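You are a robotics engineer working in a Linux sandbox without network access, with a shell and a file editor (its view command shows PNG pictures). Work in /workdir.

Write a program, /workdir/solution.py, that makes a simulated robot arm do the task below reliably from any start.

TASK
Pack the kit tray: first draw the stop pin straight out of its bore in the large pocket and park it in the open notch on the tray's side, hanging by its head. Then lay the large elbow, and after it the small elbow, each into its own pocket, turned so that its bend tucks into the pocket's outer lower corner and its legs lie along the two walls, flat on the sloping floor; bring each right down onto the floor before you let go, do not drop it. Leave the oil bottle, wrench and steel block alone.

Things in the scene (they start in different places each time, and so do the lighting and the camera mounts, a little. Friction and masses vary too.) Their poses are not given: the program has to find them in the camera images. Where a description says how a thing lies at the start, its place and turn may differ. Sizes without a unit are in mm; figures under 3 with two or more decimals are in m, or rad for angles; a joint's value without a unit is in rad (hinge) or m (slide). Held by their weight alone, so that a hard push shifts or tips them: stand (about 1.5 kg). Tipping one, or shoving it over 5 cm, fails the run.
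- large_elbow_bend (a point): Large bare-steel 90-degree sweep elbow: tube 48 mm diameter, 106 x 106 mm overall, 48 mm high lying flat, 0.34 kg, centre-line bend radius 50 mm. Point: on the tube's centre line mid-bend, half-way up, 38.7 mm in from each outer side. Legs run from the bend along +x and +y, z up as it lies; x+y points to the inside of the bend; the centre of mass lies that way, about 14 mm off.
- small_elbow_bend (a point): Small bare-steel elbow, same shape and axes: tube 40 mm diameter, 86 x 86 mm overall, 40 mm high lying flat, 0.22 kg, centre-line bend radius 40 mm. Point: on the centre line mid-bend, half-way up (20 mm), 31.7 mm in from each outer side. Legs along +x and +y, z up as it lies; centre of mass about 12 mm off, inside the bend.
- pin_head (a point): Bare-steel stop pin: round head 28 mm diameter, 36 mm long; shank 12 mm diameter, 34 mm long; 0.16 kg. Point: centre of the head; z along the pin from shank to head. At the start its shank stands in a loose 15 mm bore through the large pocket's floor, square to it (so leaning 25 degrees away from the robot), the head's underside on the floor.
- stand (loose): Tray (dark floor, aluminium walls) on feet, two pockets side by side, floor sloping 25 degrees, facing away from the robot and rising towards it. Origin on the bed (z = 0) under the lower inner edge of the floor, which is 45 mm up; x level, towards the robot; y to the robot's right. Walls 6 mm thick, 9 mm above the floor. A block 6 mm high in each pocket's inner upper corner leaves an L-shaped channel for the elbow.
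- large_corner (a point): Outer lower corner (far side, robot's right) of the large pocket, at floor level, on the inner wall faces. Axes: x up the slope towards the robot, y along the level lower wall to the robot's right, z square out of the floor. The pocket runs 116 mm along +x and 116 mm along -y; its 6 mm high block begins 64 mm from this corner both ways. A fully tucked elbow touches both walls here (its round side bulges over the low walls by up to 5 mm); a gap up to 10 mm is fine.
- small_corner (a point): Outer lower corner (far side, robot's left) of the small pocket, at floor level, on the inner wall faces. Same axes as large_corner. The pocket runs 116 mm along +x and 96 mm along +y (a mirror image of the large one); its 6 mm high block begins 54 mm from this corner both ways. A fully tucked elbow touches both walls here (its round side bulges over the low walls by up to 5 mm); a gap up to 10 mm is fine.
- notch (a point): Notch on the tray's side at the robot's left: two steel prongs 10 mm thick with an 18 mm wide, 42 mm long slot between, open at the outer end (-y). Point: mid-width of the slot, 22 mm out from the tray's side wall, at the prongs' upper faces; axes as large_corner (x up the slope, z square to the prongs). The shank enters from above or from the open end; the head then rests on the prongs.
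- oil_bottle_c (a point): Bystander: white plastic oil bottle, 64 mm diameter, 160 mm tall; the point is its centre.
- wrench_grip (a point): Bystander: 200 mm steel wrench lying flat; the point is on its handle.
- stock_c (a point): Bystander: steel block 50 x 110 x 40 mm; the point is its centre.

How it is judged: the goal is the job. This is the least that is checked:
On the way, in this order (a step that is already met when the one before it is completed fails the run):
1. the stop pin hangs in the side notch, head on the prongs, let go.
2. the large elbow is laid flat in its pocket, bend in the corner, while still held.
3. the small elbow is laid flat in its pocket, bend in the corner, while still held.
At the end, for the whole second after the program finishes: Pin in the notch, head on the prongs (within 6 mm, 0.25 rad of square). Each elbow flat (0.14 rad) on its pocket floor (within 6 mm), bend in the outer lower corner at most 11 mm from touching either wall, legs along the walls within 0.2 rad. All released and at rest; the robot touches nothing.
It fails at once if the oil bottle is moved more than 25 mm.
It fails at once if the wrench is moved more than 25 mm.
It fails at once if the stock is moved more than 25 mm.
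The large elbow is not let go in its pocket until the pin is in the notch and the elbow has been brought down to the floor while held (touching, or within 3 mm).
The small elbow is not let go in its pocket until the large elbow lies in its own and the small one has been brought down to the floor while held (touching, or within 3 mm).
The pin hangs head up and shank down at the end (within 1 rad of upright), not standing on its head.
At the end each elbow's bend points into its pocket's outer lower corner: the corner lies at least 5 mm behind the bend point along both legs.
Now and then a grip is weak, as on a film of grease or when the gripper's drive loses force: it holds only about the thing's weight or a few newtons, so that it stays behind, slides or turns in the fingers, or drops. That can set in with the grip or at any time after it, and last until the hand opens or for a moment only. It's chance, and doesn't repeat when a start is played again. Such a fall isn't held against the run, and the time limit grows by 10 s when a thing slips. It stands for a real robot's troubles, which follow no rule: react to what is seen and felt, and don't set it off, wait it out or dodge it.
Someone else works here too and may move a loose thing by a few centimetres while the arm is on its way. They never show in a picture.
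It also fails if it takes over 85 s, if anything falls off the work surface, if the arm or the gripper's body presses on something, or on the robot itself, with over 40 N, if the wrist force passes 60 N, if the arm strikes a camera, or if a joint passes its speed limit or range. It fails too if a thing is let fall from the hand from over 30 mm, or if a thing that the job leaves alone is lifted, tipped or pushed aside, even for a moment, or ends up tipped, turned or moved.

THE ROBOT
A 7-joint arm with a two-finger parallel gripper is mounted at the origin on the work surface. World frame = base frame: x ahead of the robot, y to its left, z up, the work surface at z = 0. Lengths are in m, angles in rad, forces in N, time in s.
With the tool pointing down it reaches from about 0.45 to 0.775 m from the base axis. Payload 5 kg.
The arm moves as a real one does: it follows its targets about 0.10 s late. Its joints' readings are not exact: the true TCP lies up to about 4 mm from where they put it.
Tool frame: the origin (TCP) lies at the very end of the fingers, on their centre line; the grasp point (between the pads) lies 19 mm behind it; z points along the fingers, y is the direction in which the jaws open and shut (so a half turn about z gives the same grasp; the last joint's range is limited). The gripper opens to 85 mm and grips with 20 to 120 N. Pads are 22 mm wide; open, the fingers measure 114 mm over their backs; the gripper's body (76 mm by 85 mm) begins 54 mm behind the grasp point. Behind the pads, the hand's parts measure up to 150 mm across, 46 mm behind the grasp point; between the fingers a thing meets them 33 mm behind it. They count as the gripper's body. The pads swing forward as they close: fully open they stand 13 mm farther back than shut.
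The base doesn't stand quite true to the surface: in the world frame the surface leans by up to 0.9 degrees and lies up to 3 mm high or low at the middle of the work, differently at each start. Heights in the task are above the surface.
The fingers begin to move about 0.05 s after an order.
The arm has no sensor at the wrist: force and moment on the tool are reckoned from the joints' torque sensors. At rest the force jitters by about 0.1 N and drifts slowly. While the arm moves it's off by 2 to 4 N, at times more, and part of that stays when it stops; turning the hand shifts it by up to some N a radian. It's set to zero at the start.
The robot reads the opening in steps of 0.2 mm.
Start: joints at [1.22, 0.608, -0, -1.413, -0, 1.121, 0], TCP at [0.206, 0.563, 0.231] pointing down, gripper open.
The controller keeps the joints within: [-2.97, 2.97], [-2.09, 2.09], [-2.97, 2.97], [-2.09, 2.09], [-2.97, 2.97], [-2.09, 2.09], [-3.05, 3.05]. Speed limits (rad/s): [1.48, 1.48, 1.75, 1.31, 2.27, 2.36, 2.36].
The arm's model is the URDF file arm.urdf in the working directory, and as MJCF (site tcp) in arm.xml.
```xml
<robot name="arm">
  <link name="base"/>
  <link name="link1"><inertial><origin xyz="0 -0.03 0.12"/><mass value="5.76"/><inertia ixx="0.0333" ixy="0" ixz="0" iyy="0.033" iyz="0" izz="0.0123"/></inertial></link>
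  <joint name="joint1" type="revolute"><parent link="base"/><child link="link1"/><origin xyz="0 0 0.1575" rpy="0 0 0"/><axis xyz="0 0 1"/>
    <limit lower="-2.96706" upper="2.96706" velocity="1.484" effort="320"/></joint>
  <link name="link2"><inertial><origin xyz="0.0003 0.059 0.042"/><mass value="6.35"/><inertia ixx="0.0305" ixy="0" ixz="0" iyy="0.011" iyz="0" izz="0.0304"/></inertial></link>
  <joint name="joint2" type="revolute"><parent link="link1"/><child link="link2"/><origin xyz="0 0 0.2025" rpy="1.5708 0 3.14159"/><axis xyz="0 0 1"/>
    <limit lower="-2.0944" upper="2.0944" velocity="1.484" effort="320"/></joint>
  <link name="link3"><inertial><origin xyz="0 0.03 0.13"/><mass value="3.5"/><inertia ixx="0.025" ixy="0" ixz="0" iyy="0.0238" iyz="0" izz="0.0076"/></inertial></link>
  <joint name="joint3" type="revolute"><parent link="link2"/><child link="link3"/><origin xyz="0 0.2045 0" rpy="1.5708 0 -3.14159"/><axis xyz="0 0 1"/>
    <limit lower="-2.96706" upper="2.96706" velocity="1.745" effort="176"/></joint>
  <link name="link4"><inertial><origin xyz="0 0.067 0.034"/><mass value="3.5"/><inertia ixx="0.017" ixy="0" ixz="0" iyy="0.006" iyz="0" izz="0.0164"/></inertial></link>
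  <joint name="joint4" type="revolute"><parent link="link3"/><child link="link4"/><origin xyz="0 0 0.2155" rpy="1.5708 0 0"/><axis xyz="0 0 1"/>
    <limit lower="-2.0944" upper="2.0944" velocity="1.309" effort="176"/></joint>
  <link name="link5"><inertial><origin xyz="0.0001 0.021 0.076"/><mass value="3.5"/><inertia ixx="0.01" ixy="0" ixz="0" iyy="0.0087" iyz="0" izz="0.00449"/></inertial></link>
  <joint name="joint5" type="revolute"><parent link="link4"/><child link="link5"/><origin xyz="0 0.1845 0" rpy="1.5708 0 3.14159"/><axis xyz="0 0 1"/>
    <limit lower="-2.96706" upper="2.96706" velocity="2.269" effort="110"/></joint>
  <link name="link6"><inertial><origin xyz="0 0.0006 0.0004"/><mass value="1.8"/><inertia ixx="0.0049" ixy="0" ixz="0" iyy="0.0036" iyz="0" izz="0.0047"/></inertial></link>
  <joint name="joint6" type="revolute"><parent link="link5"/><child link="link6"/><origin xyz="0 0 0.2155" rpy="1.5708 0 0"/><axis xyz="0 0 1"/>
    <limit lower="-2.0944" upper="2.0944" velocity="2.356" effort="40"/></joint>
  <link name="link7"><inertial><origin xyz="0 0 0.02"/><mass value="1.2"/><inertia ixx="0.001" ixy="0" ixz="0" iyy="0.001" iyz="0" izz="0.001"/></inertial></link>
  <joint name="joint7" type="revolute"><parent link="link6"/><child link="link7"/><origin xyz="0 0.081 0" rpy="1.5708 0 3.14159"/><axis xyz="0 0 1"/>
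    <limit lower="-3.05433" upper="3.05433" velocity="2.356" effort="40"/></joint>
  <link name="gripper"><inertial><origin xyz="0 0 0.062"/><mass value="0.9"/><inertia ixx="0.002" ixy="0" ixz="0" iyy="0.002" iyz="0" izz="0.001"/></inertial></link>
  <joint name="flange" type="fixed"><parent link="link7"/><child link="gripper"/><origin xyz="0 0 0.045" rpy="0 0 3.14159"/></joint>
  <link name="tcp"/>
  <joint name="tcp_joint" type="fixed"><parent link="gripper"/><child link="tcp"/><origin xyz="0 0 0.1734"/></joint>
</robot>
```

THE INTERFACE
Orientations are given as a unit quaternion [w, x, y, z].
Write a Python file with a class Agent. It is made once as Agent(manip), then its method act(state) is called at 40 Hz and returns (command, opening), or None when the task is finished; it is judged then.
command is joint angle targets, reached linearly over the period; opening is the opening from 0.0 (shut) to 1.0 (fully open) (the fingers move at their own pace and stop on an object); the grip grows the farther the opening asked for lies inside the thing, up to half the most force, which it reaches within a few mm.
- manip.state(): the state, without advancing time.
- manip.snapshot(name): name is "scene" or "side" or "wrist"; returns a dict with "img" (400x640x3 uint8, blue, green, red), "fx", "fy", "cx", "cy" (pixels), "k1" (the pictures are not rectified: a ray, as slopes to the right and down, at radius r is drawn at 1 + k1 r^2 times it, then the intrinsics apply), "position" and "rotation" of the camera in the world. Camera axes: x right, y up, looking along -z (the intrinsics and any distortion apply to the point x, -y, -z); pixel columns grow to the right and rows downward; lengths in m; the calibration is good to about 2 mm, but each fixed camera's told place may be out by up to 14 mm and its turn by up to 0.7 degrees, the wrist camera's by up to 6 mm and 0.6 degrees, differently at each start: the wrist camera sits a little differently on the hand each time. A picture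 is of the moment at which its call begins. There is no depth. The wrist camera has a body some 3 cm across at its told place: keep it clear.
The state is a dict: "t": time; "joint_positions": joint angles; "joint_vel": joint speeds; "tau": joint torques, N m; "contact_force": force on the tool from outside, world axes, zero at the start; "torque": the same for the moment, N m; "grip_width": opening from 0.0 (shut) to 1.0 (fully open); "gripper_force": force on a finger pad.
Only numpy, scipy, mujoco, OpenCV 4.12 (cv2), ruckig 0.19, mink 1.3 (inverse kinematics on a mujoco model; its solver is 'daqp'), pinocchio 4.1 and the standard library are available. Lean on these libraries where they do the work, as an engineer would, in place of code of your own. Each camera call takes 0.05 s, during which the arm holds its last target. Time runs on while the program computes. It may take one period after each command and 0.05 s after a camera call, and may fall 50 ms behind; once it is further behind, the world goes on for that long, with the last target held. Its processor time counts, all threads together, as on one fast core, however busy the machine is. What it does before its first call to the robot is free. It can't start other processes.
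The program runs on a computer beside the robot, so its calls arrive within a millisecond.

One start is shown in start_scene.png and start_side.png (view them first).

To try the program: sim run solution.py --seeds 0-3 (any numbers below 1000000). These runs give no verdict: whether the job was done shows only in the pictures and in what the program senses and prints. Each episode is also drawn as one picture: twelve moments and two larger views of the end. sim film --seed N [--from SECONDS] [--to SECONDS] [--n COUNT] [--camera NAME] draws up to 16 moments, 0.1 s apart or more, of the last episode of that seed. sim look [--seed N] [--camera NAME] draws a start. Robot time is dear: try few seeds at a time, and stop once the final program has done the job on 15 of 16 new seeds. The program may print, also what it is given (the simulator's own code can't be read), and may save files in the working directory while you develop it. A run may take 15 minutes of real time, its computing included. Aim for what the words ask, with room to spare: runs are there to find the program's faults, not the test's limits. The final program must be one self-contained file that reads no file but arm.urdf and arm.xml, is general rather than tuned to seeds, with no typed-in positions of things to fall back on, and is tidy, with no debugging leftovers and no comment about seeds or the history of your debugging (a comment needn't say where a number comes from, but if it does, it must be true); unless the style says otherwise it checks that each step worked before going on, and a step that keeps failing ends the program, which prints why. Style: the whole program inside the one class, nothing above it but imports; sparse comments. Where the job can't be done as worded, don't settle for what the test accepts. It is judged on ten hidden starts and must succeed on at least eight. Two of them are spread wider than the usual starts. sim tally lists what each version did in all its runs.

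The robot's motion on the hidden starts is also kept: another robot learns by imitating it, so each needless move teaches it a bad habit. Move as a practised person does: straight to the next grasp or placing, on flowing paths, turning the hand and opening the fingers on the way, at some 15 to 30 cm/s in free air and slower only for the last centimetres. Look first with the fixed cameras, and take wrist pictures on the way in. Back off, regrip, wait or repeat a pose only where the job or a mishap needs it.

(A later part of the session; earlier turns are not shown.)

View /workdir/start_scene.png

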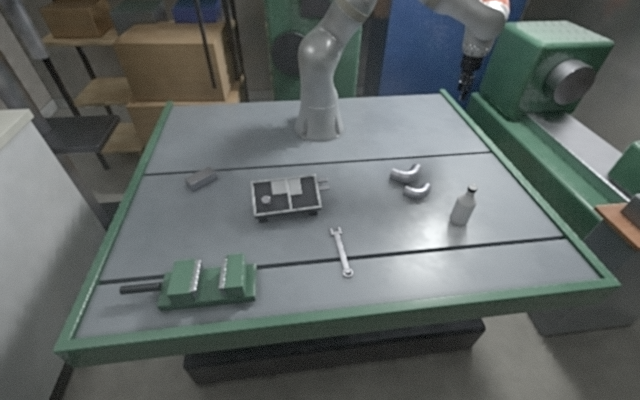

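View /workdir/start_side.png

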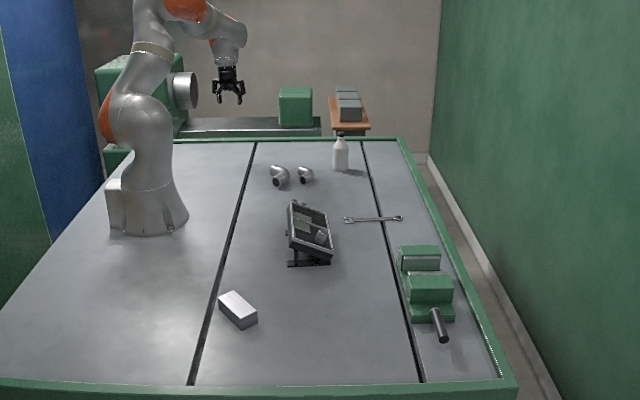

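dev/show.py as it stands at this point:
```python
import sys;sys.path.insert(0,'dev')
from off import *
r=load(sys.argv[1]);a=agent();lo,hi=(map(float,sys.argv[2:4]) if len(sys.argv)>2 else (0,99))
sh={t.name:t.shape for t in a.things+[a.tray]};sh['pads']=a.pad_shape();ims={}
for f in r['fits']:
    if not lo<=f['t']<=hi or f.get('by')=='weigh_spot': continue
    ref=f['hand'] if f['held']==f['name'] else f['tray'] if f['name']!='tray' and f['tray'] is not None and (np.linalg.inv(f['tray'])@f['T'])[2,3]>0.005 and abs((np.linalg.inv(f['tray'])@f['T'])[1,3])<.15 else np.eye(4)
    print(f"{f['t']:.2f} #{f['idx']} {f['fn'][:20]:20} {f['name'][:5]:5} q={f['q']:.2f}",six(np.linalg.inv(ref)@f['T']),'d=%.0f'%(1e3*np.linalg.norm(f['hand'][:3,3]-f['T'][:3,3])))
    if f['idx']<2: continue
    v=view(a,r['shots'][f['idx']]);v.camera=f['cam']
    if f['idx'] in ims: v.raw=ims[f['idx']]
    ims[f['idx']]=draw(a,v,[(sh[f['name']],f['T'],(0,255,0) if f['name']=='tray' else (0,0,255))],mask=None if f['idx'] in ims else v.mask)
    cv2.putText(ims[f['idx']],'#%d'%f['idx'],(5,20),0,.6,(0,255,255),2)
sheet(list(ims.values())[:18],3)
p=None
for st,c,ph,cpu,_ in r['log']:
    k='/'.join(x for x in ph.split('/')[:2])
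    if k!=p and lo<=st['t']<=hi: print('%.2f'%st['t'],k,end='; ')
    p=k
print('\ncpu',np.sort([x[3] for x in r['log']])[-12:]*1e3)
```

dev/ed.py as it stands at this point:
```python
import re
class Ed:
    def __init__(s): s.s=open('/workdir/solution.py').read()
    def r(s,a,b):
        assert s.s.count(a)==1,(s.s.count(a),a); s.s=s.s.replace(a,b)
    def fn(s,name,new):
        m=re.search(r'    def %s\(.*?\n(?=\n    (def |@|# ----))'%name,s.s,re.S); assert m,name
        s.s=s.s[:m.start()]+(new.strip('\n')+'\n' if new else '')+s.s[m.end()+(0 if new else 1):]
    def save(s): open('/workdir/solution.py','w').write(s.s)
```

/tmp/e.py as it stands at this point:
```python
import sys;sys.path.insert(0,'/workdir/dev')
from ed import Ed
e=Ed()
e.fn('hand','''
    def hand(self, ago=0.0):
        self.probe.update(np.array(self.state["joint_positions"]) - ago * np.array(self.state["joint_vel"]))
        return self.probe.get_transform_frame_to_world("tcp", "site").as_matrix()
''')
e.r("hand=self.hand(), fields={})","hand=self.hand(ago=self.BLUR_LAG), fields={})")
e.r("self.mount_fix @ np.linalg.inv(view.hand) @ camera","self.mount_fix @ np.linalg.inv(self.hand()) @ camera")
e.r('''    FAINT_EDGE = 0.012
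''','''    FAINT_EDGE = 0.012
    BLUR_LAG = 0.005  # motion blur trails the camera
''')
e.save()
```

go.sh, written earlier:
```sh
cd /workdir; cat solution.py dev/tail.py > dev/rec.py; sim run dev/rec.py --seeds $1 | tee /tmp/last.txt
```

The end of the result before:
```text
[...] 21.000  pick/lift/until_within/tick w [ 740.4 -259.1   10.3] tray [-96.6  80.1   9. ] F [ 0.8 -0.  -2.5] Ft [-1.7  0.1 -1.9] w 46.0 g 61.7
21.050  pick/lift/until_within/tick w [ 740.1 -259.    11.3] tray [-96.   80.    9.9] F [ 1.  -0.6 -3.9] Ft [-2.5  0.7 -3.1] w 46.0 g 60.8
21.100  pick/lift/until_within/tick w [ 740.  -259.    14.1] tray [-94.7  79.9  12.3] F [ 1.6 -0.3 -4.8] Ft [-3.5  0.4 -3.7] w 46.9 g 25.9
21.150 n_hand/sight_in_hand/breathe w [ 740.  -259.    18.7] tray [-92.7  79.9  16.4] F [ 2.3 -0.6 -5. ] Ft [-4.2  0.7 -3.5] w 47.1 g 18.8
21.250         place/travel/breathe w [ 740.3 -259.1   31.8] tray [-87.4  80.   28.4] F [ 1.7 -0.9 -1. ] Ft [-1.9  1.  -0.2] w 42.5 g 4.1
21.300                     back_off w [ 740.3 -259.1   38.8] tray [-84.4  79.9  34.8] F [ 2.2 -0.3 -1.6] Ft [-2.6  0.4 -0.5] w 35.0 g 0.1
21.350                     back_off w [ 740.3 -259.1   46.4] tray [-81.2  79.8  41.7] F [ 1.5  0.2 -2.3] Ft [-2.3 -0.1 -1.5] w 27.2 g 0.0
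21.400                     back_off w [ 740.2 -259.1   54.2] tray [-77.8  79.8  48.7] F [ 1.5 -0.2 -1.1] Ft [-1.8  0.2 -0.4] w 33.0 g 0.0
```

```bash
cd /workdir && md5sum solution.py && sim run solution.py --seeds 100-107
```

```text
c4282a7afcb9e4f721a838106f69df58  solution.py
seed 100: ran (28.27 s)
  peaks (forces smoothed over 0.04 s; joint_speed as a share of its limit): {'wrist_N': 14.02, 'joint_speed': 0.51}
  printed:
    12.1 s, large elbow: it slipped out of the fingers.
    The tray is packed.
seed 101: ran (22.52 s)
  peaks (forces smoothed over 0.04 s; joint_speed as a share of its limit): {'wrist_N': 24.3, 'joint_speed': 0.75}
  printed:
    The tray is packed.
seed 102: ran (24.37 s)
  peaks (forces smoothed over 0.04 s; joint_speed as a share of its limit): {'wrist_N': 22.36, 'joint_speed': 0.63}; upsets: ['large_elbow was moved 26 mm at 2.9 s']
  printed:
    The tray is packed.
seed 103: ran (24.27 s, 0.07 s of it while the program computed)
  peaks (forces smoothed over 0.04 s; joint_speed as a share of its limit): {'wrist_N': 25.94, 'joint_speed': 0.7}; upsets: ['large_elbow was moved 18 mm at 8.7 s']
  printed:
    4.5 s, pin: the pictures do not settle where to go.
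    The tray is packed.
seed 104: ran (22.8 s)
  peaks (forces smoothed over 0.04 s; joint_speed as a share of its limit): {'wrist_N': 15.21, 'joint_speed': 0.78}
  printed:
    The tray is packed.
seed 105: ran (24.12 s)
  peaks (forces smoothed over 0.04 s; joint_speed as a share of its limit): {'wrist_N': 16.69, 'joint_speed': 0.73}; upsets: ['large_elbow was moved 29 mm at 8.9 s']
  printed:
    The tray is packed.
seed 106: ran (20.82 s)
  peaks (forces smoothed over 0.04 s; joint_speed as a share of its limit): {'wrist_N': 15.76, 'joint_speed': 0.78}
  printed:
    The tray is packed.
seed 107: ran (22.75 s)
  peaks (forces smoothed over 0.04 s; joint_speed as a share of its limit): {'wrist_N': 21.48, 'joint_speed': 0.59}
  printed:
    The tray is packed.
seed 100 drawn, picture: /workdir/pics/film_98_100.png
seed 101 drawn, picture: /workdir/pics/film_98_101.png
seed 102 drawn, picture: /workdir/pics/film_98_102.png
seed 103 drawn, picture: /workdir/pics/film_98_103.png
seed 104 drawn, picture: /workdir/pics/film_98_104.png
seed 105 drawn, picture: /workdir/pics/film_98_105.png
seed 106 drawn, picture: /workdir/pics/film_98_106.png
seed 107 drawn, picture: /workdir/pics/film_98_107.png
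8 run
```

```bash
cd /workdir && export OPENBLAS_NUM_THREADS=1; bash dev/go.sh 103-103; k=$(grep key /tmp/last.txt | awk '{print $2}'); cd dev; python show.py $k 0 6.5
```

View /tmp/z.png

```text
seed 103: ran (24.07 s)
  peaks (forces smoothed over 0.04 s; joint_speed as a share of its limit): {'wrist_N': 26.2, 'joint_speed': 0.7}; upsets: ['large_elbow was moved 18 mm at 8.5 s']
  printed:
       grip pin room 29 at [ 0.  0. -6.] pitch 0 thing [ 541.7 -196.7   94.3]
    4.5 s, pin: the pictures do not settle where to go.
       grip pin room 30 at [ 0.  0. -6.] pitch 0 thing [ 567.9 -171.4   74.7]
       evidence t=8.3 [(34, 'l', 65, 19), (32, 's', 39, 23), (27, 'l', 40, 22), (21, 's', 63, 19), (19, 's', 44, -1), (15, 's', 46, 0), (15, 'l', 61, 45)]
       grip large elbow room 25 at [  0.    1.2 -16. ] pitch 0 thing [656.1 195.1  22.3]
       grip small elbow room 25 at [  0.    1.6 -12. ] pitch 0 thing [398.2 232.8  22.3]
    The tray is packed.
    key 13388952
seed 103 drawn, picture: /workdir/pics/film_99_103.png
1 run
0.12 #1 calibrate_wrist_came pads  q=0.85 [208.2 560.3 230.7 180.    0.   69.9] d=4
0.38 #0 find_tray            tray  q=0.57 [ 588.3 -106.1   45.     0.   -25.  -168.9] d=793
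3.65 #7 best 54 85 85        tray  q=0.85 [ 582.   -97.3   42.7    0.1  -24.9 -171.6] d=163
3.67 #7 best 11 7            pin   q=0.11 [76.5 78.5 18.  -0.   0.   0. ] d=184
4.00 #8 best 81 81 81        tray  q=0.81 [ 583.   -97.4   42.     0.3  -24.8 -171.6] d=121
4.05 #8 best 6 11            pin   q=0.11 [69.5 87.9 18.  -0.   0.  -0. ] d=94
4.15 #9 best 78 78 78        tray  q=0.78 [ 583.3  -97.8   41.8    0.4  -24.8 -171.6] d=122
4.17 #9 best 8 11            pin   q=0.11 [86.1 62.8 18.   0.  -0.   0. ] d=57
4.28 #10 best 80 80 80        tray  q=0.80 [ 583.3  -98.2   41.6    0.6  -24.8 -171.7] d=126
4.33 #10 best 10 13           pin   q=0.13 [88.1 65.4 18.  -0.  -0.   0. ] d=49
4.42 #11 best 79 79 79        tray  q=0.79 [ 583.4  -98.6   41.3    0.6  -24.8 -171.7] d=127
4.45 #11 best 13 13           pin   q=0.13 [79.6 83.  18.  -0.  -0.  -0. ] d=45
5.10 #12 best 80 80 80        tray  q=0.80 [ 583.4  -98.5   41.2    0.6  -24.8 -171.7] d=142
5.25 #12 best 16 17 17 16 20  pin   q=0.20 [ 588.1 -151.7   13.7   -4.5  -90.   -74. ] d=146
5.28 #12 best 0 0 0 0 0       pin   q=0.00 [ 442.6 -198.7   14.   -75.   -90.     0. ] d=184
5.30 #12 best 13 13 13 13 16  pin   q=0.16 [ 586.8 -213.8   14.4   24.1  -90.    50.7] d=145
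5.33 #12 best 0 0 22 0 0      pin   q=0.22 [ 542.8 -111.7   13.8 -177.6  -90.  -171.3] d=158
5.47 #12 best 14 15 13 16 16  pin   q=0.16 [123.1  91.2  18.1 175.  -89.3  85.1] d=83
5.47 #12 best 9 7 6 5 8       pin   q=0.09 [  97.8  -31.6   16.2 -178.4  -89.5   -0.2] d=134
5.50 #12 best 16 13 14 12 10  pin   q=0.16 [  78.6   35.1   17.8  177.3  -88.7 -177.4] d=82
5.53 #12 best 12 10 12 11 7   pin   q=0.12 [ 19.4 -85.1  16.7  -3.7 -89.7   5.1] d=189
5.55 #12 best 51 51 51 52 52  pin   q=0.51 [37.5 70.  18.8 -0.  -0.   0. ] d=80
5.67 #13 best 80 80 80        tray  q=0.80 [ 583.4  -98.6   41.3    0.6  -24.8 -171.7] d=142
5.70 #13 best 51 51           pin   q=0.51 [37.5 70.1 18.8 -0.  -0.   0. ] d=81
5.88 #14 best 81 81 81        tray  q=0.81 [ 583.1  -98.6   41.3    0.6  -24.8 -171.7] d=142
5.97 #14 best 56 56           pin   q=0.56 [37.6 69.9 18.8 -0.  -0.   0. ] d=82
0.00 first_look/calibrate_wrist_camera; 0.12 first_look/find_tray; 0.38 first_look/find_bottle; 0.42 pick/swing_in; 3.27 pick/home_in; 4.47 back_off; 5.00 recover/glance; 5.03 recover/search; 5.58 pick/home_in; 6.05 pick/until_within; 
cpu [26.5 26.6 27.  27.  27.3 27.4 27.4 27.5 29.4 29.6 29.6 30.6]
<sys>:0: UserWarning: Gimbal lock detected. Setting third angle to zero since it is not possible to uniquely determine all angles.
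```

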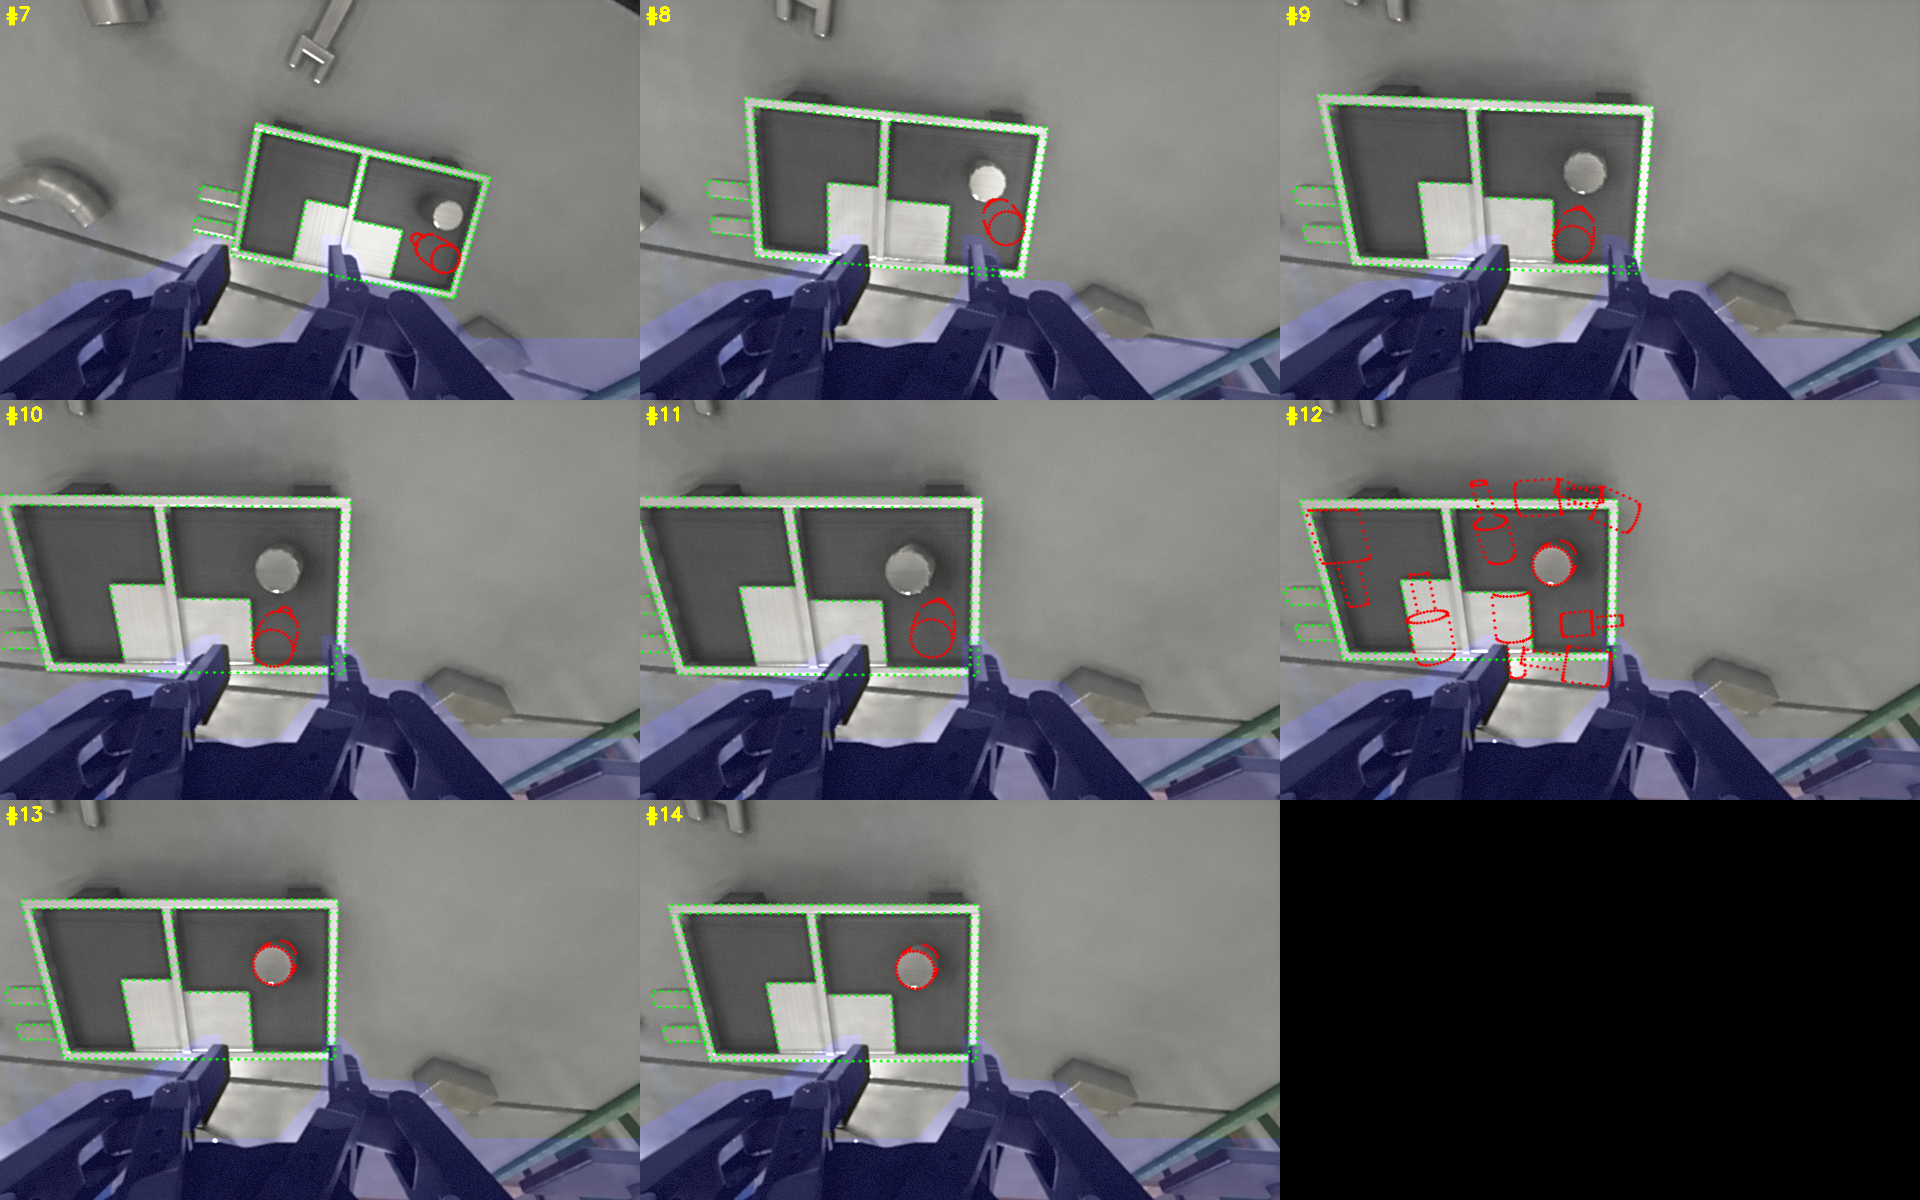

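```bash
cd /workdir/dev && cat > /tmp/e.py <<'E'
import sys;sys.path.insert(0,'/workdir/dev')
from ed import Ed
e=Ed()
e.fn('find_pin_in_pocket','''
    def find_pin_in_pocket(self, view):
        over_bore = self.tray.pose @ self.pose(self.BORE + 0.018 * self.UP)
        fits = yield from self.sweep(self.pin.shape, view, [over_bore], over_bore[:3, :2].T, 0.008, 0.002)
        self.pin.pose, self.pin.on_tray = fits[0][1], True
''')
e.save()
E
python /tmp/e.py; cd ..; md5sum solution.py && sim run solution.py --seeds 200-207
```

```text
214a4e3913ca1d5dbb24b7b16b08dfc2  solution.py
seed 200: ran (25.27 s)
  peaks (forces smoothed over 0.04 s; joint_speed as a share of its limit): {'wrist_N': 15.1, 'joint_speed': 0.8}
  printed:
    The tray is packed.
seed 201: ran (22.45 s)
  peaks (forces smoothed over 0.04 s; joint_speed as a share of its limit): {'wrist_N': 16.71, 'joint_speed': 0.8}
  printed:
    The tray is packed.
seed 202: ran (24.22 s)
  peaks (forces smoothed over 0.04 s; joint_speed as a share of its limit): {'wrist_N': 17.53, 'joint_speed': 0.7}
  printed:
    The tray is packed.
seed 203: ran (23.65 s)
  peaks (forces smoothed over 0.04 s; joint_speed as a share of its limit): {'wrist_N': 14.33, 'joint_speed': 0.57}; upsets: ['large_elbow was moved 23 mm at 8.9 s']
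  printed:
    The tray is packed.
seed 204: ran (22.67 s)
  peaks (forces smoothed over 0.04 s; joint_speed as a share of its limit): {'wrist_N': 19.12, 'joint_speed': 0.72}
  printed:
    The tray is packed.
seed 205: ran (23.4 s)
  peaks (forces smoothed over 0.04 s; joint_speed as a share of its limit): {'wrist_N': 15.89, 'joint_speed': 0.8}; upsets: ['large_elbow was moved 21 mm at 6.7 s']
  printed:
    The tray is packed.
seed 206: ran (25.95 s)
  peaks (forces smoothed over 0.04 s; joint_speed as a share of its limit): {'wrist_N': 12.68, 'joint_speed': 0.75}; upsets: ['large_elbow was moved 22 mm at 9.7 s']
  printed:
    The tray is packed.
seed 207: ran (26.25 s)
  peaks (forces smoothed over 0.04 s; joint_speed as a share of its limit): {'wrist_N': 19.41, 'joint_speed': 0.66}; upsets: ['large_elbow was moved 16 mm at 2.3 s']
  printed:
    18.1 s, small elbow: it slipped out of the fingers.
    The tray is packed.
seed 200 drawn, picture: /workdir/pics/film_107_200.png
seed 201 drawn, picture: /workdir/pics/film_107_201.png
seed 202 drawn, picture: /workdir/pics/film_107_202.png
seed 203 drawn, picture: /workdir/pics/film_107_203.png
seed 204 drawn, picture: /workdir/pics/film_107_204.png
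seed 205 drawn, picture: /workdir/pics/film_107_205.png
seed 206 drawn, picture: /workdir/pics/film_107_206.png
seed 207 drawn, picture: /workdir/pics/film_107_207.png
8 run
```

```bash
cd /workdir && sim run solution.py --seeds 208-215; python - <<'E'
import cv2,glob,numpy as np
for n,ss in enumerate((range(200,208),range(208,216))):
    ims=[]
    for s in ss:
        im=cv2.imread(sorted(glob.glob(f'/workdir/pics/film_*_{s}.png'))[-1])[675:]
        side=cv2.resize(im[100:325,750:1000],(400,450),interpolation=cv2.INTER_CUBIC)
        o=np.hstack([im[:,:600],side]);cv2.putText(o,str(s),(10,60),0,1.2,(0,0,255),3);ims.append(o)
    cv2.imwrite(f'/tmp/end{n}.png',np.vstack([np.hstack(ims[i:i+2]) for i in range(0,8,2)]))
E
```

View /tmp/end0.png

View /tmp/end1.png

```text
seed 208: ran (24.25 s)
  peaks (forces smoothed over 0.04 s; joint_speed as a share of its limit): {'wrist_N': 13.33, 'joint_speed': 0.8}
  printed:
    The tray is packed.
seed 209: ran (27.87 s)
  peaks (forces smoothed over 0.04 s; joint_speed as a share of its limit): {'wrist_N': 16.37, 'joint_speed': 0.79}
  printed:
    11.9 s, large elbow: it slipped out of the fingers.
    The tray is packed.
seed 210: ran (27.15 s)
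  peaks (forces smoothed over 0.04 s; joint_speed as a share of its limit): {'wrist_N': 15.28, 'joint_speed': 0.65}; upsets: ['large_elbow was moved 23 mm at 12.6 s']
  printed:
    6.8 s, pin: the grip faltered.
    The tray is packed.
seed 211: ran (24.87 s)
  peaks (forces smoothed over 0.04 s; joint_speed as a share of its limit): {'wrist_N': 18.95, 'joint_speed': 0.8}; upsets: ['large_elbow was moved 22 mm at 7.8 s']
  printed:
    The tray is packed.
seed 212: ran (25.37 s)
  peaks (forces smoothed over 0.04 s; joint_speed as a share of its limit): {'wrist_N': 16.92, 'joint_speed': 0.65}
  printed:
    The tray is packed.
seed 213: ran (24.77 s)
  peaks (forces smoothed over 0.04 s; joint_speed as a share of its limit): {'wrist_N': 21.93, 'joint_speed': 0.8}
  printed:
    The tray is packed.
seed 214: ran (25.37 s)
  peaks (forces smoothed over 0.04 s; joint_speed as a share of its limit): {'wrist_N': 14.67, 'joint_speed': 0.6}; upsets: ['large_elbow was moved 24 mm at 9.6 s']
  printed:
    The tray is packed.
seed 215: ran (25.4 s)
  peaks (forces smoothed over 0.04 s; joint_speed as a share of its limit): {'wrist_N': 20.43, 'joint_speed': 0.79}; upsets: ['large_elbow was moved 25 mm at 1.8 s']
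  printed:
    20.5 s, small elbow: the grip faltered.
    The tray is packed.
seed 208 drawn, picture: /workdir/pics/film_115_208.png
seed 209 drawn, picture: /workdir/pics/film_115_209.png
seed 210 drawn, picture: /workdir/pics/film_115_210.png
seed 211 drawn, picture: /workdir/pics/film_115_211.png
seed 212 drawn, picture: /workdir/pics/film_115_212.png
seed 213 drawn, picture: /workdir/pics/film_115_213.png
seed 214 drawn, picture: /workdir/pics/film_115_214.png
seed 215 drawn, picture: /workdir/pics/film_115_215.png
8 run
```

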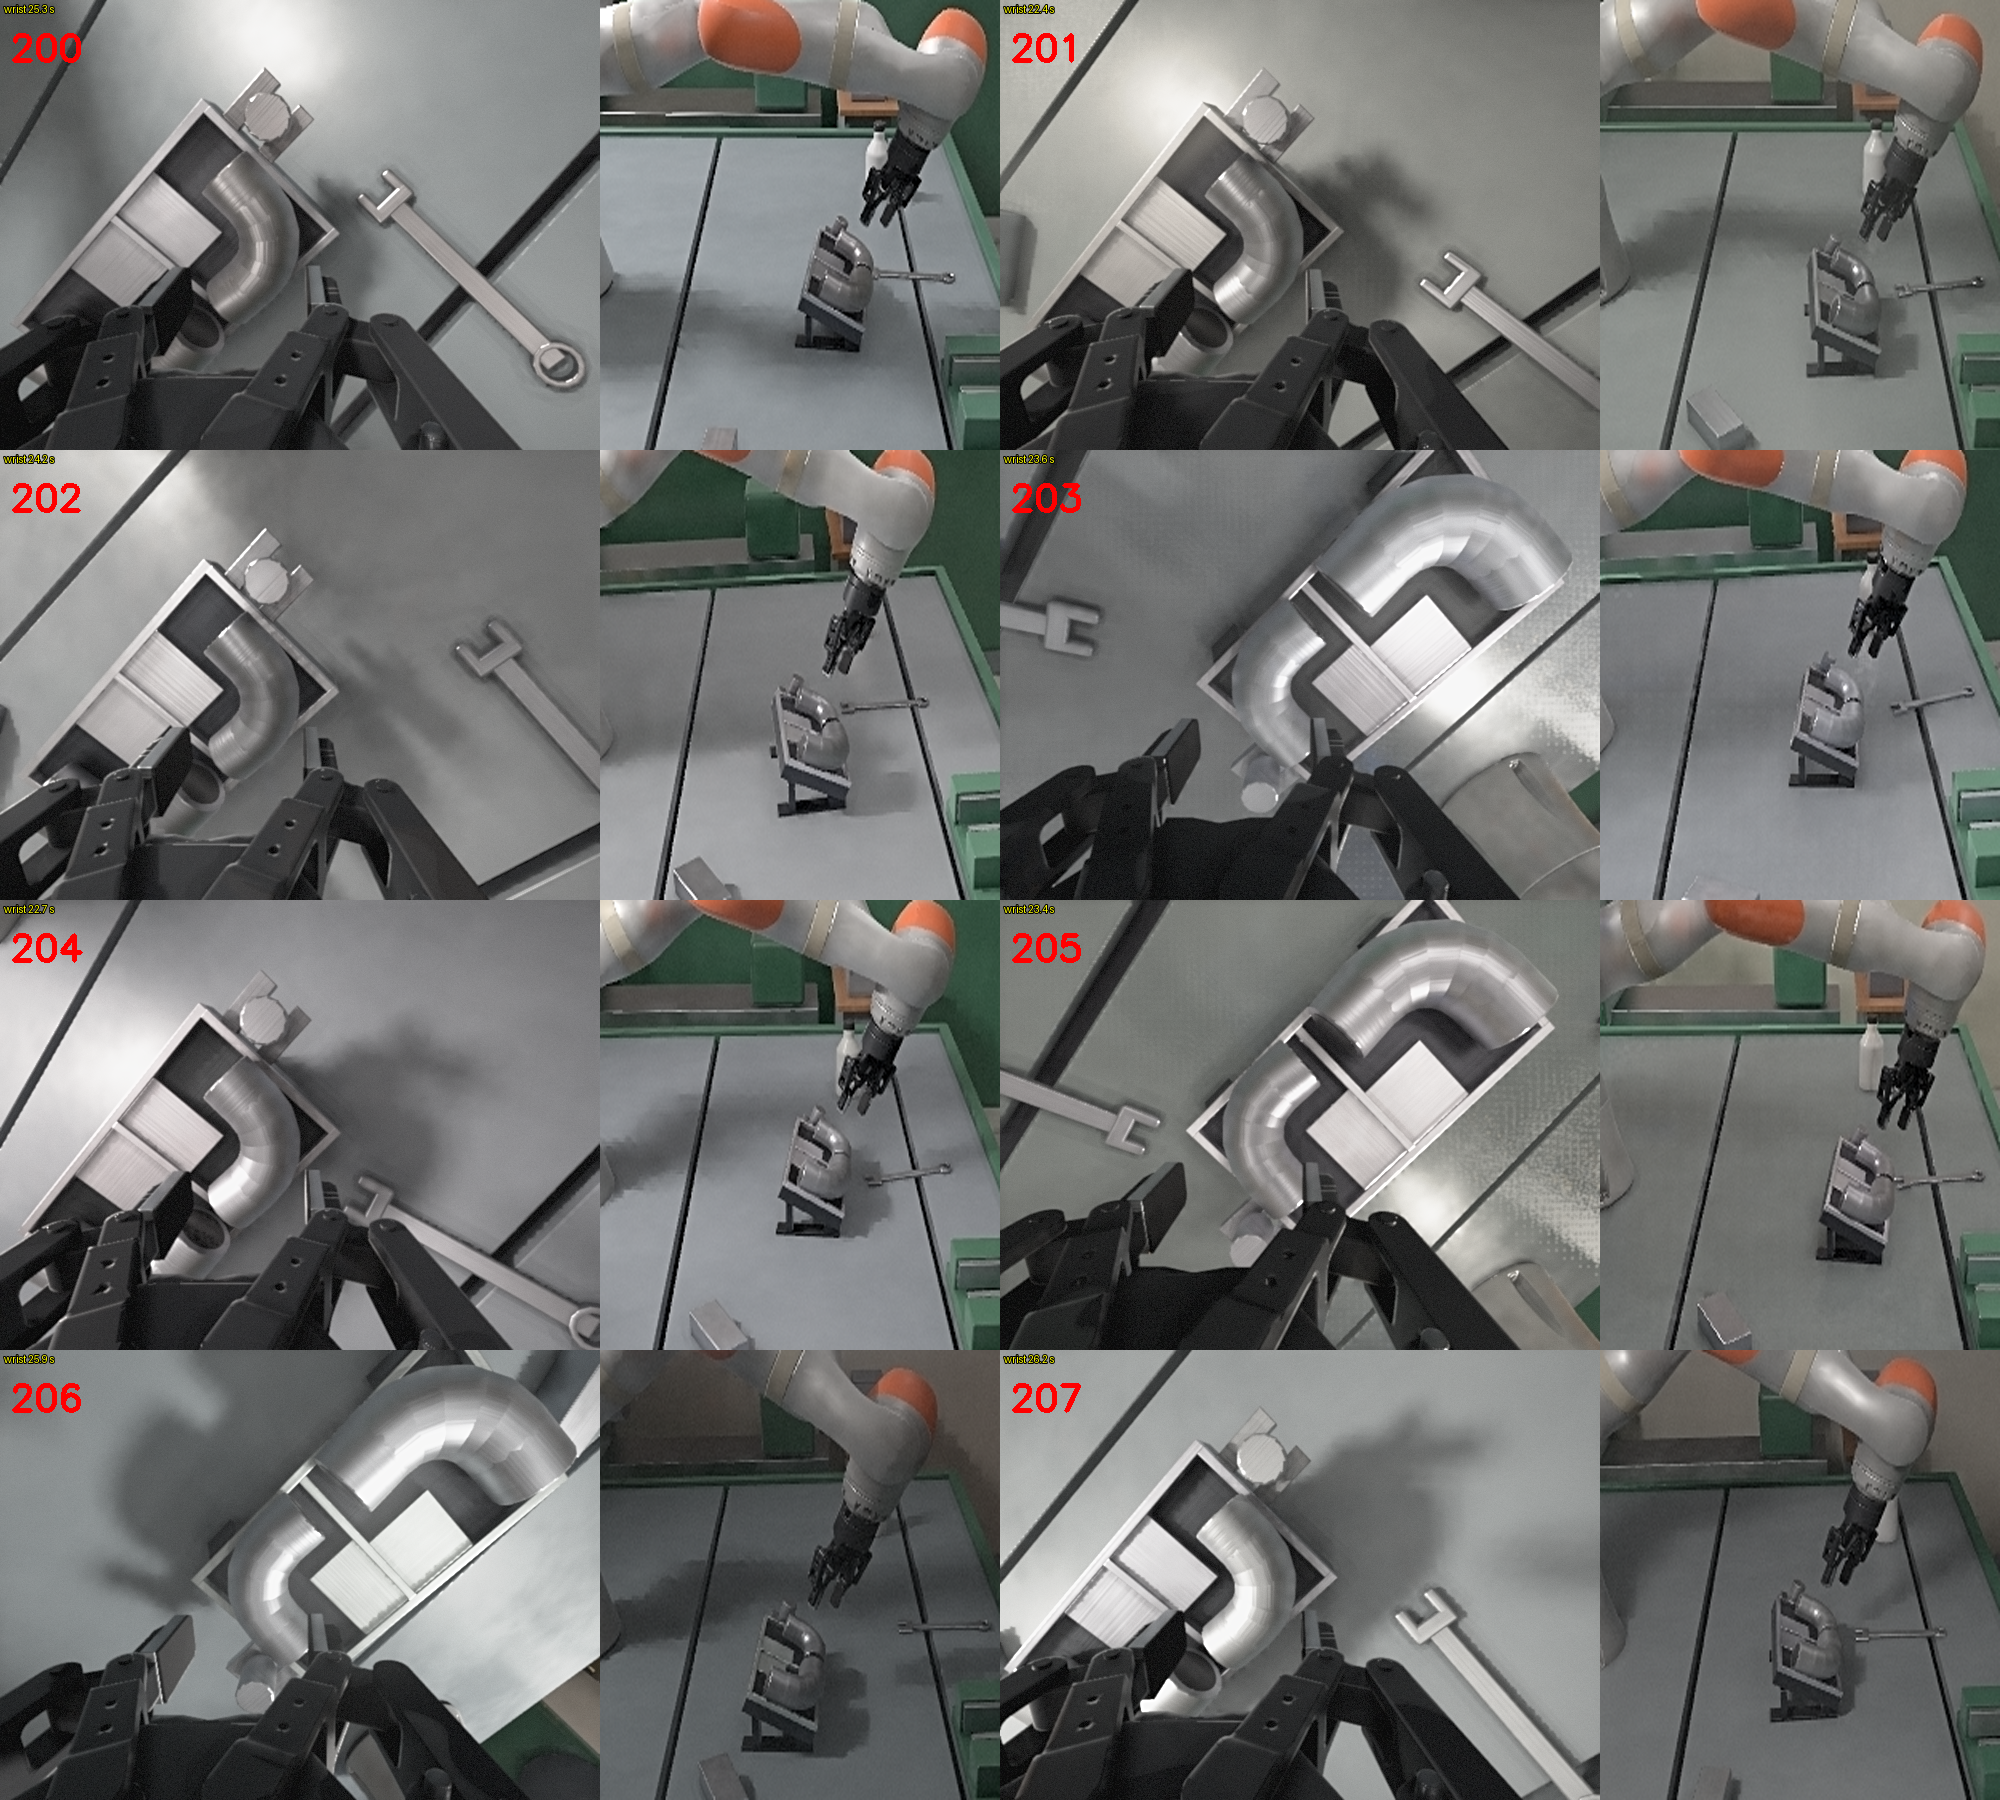

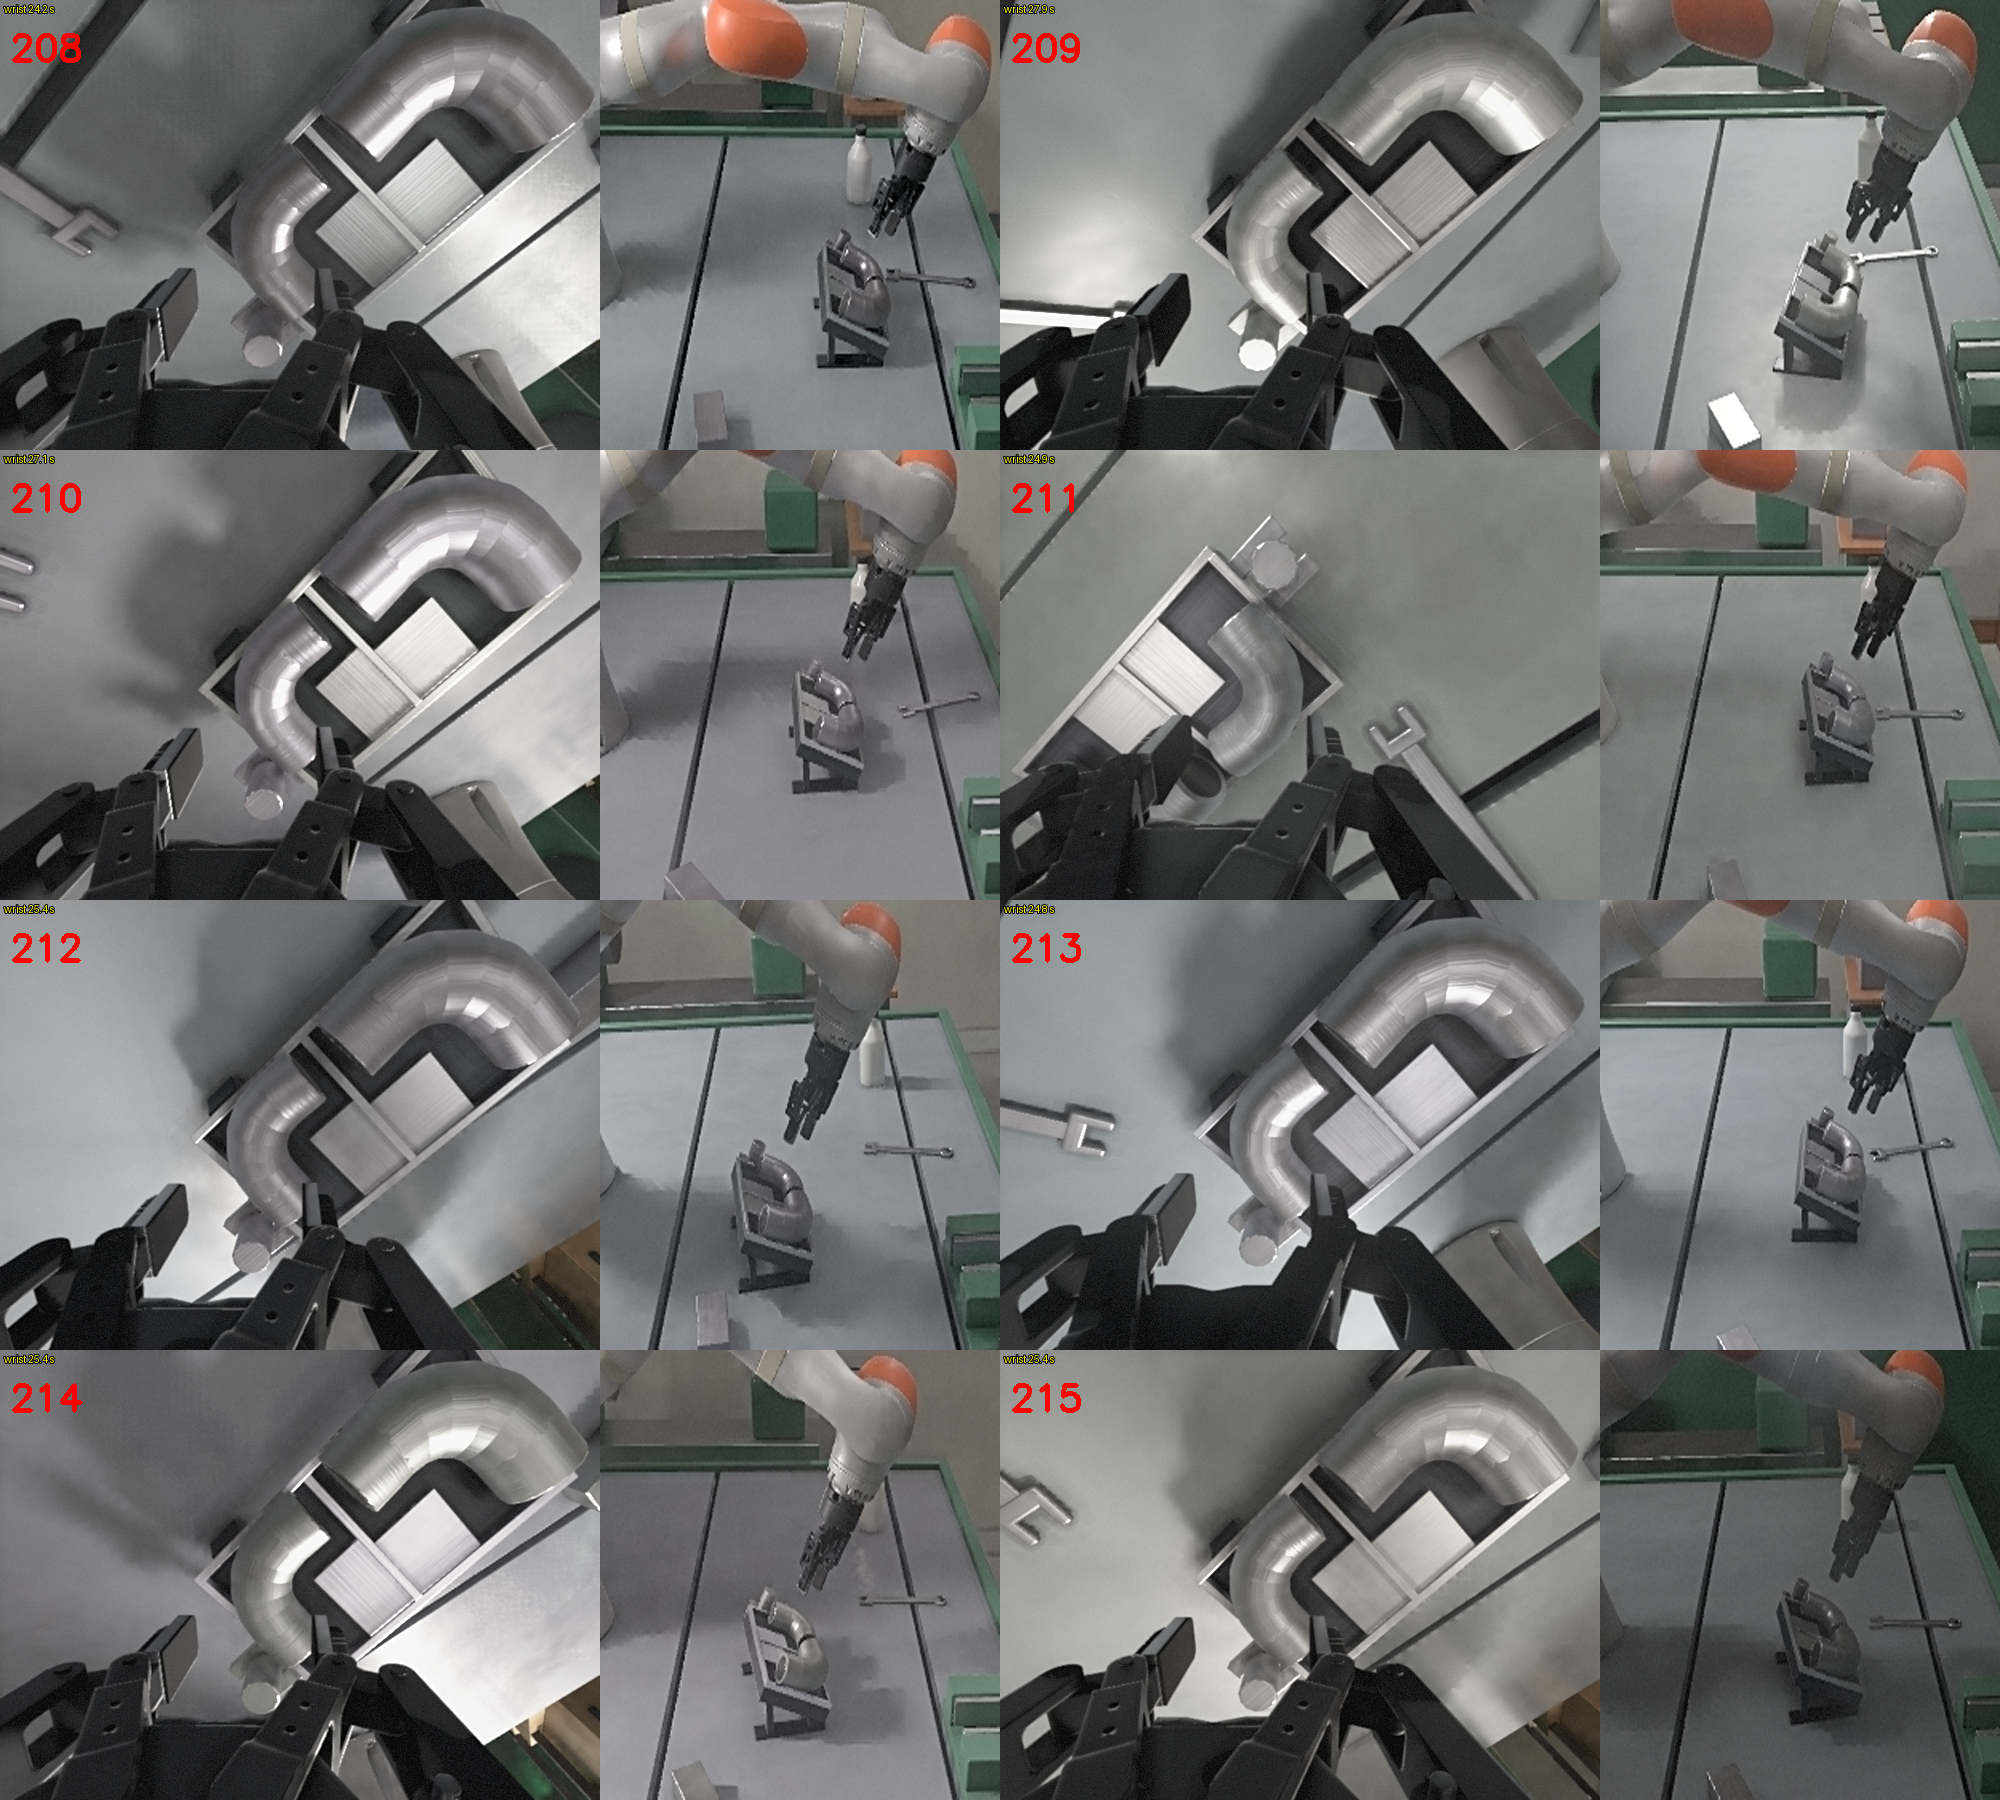

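```bash
cd /workdir && md5sum solution.py; sim tally | tail -60; head -14 solution.py
```

```text
214a4e3913ca1d5dbb24b7b16b08dfc2  solution.py
versions 1-8: 48 runs
version 9, dev/recd.py: 4 runs, on seeds 13-16; peak wrist force 31 N, highest fall 55 mm, largest shift of a thing to be left alone 0 mm
version 10, dev/recd.py: 4 runs, on seeds 17-20; peak wrist force 46 N, highest fall 86 mm, largest shift of a thing to be left alone 22 mm
version 11, dev/rec.py: 6 runs, on seeds 21-26; peak wrist force 24 N, highest fall 0 mm, largest shift of a thing to be left alone 0 mm
version 12, dev/rec.py: 6 runs, on seeds 24-29; peak wrist force 25 N, highest fall 0 mm, largest shift of a thing to be left alone 0 mm
version 13, dev/rec.py: 8 runs, on seeds 30-37; peak wrist force 25 N, highest fall 0 mm, largest shift of a thing to be left alone 0 mm
version 14, dev/rec.py: 6 runs, on seeds 31-32,38-41; peak wrist force 23 N, highest fall 1 mm, largest shift of a thing to be left alone 0 mm
version 15, dev/recd.py: 3 runs, on seeds 42-44; peak wrist force 24 N, highest fall 53 mm, largest shift of a thing to be left alone 0 mm
version 16, dev/recd.py: 3 runs, on seeds 45-47; peak wrist force 23 N, highest fall 63 mm, largest shift of a thing to be left alone 0 mm
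version 17, dev/recd.py: 2 runs, on seeds 48-49; peak wrist force 18 N, highest fall 80 mm, largest shift of a thing to be left alone 0 mm
version 18, solution.py: 8 runs, on seeds 100-107; peak wrist force 26 N, highest fall 0 mm, largest shift of a thing to be left alone 0 mm
version 19, dev/rec.py: 1 runs, on seeds 103; peak wrist force 26 N, highest fall 0 mm, largest shift of a thing to be left alone 0 mm
version 20, solution.py as it stands: 16 runs, on seeds 200-215; peak wrist force 22 N, highest fall 4 mm, largest shift of a thing to be left alone 0 mm
import itertools
import time
from types import SimpleNamespace

import cv2
import mink
import mujoco
import numpy as np
import ruckig
from scipy.spatial.distance import cdist
from scipy.spatial.transform import Rotation


class Agent:
```

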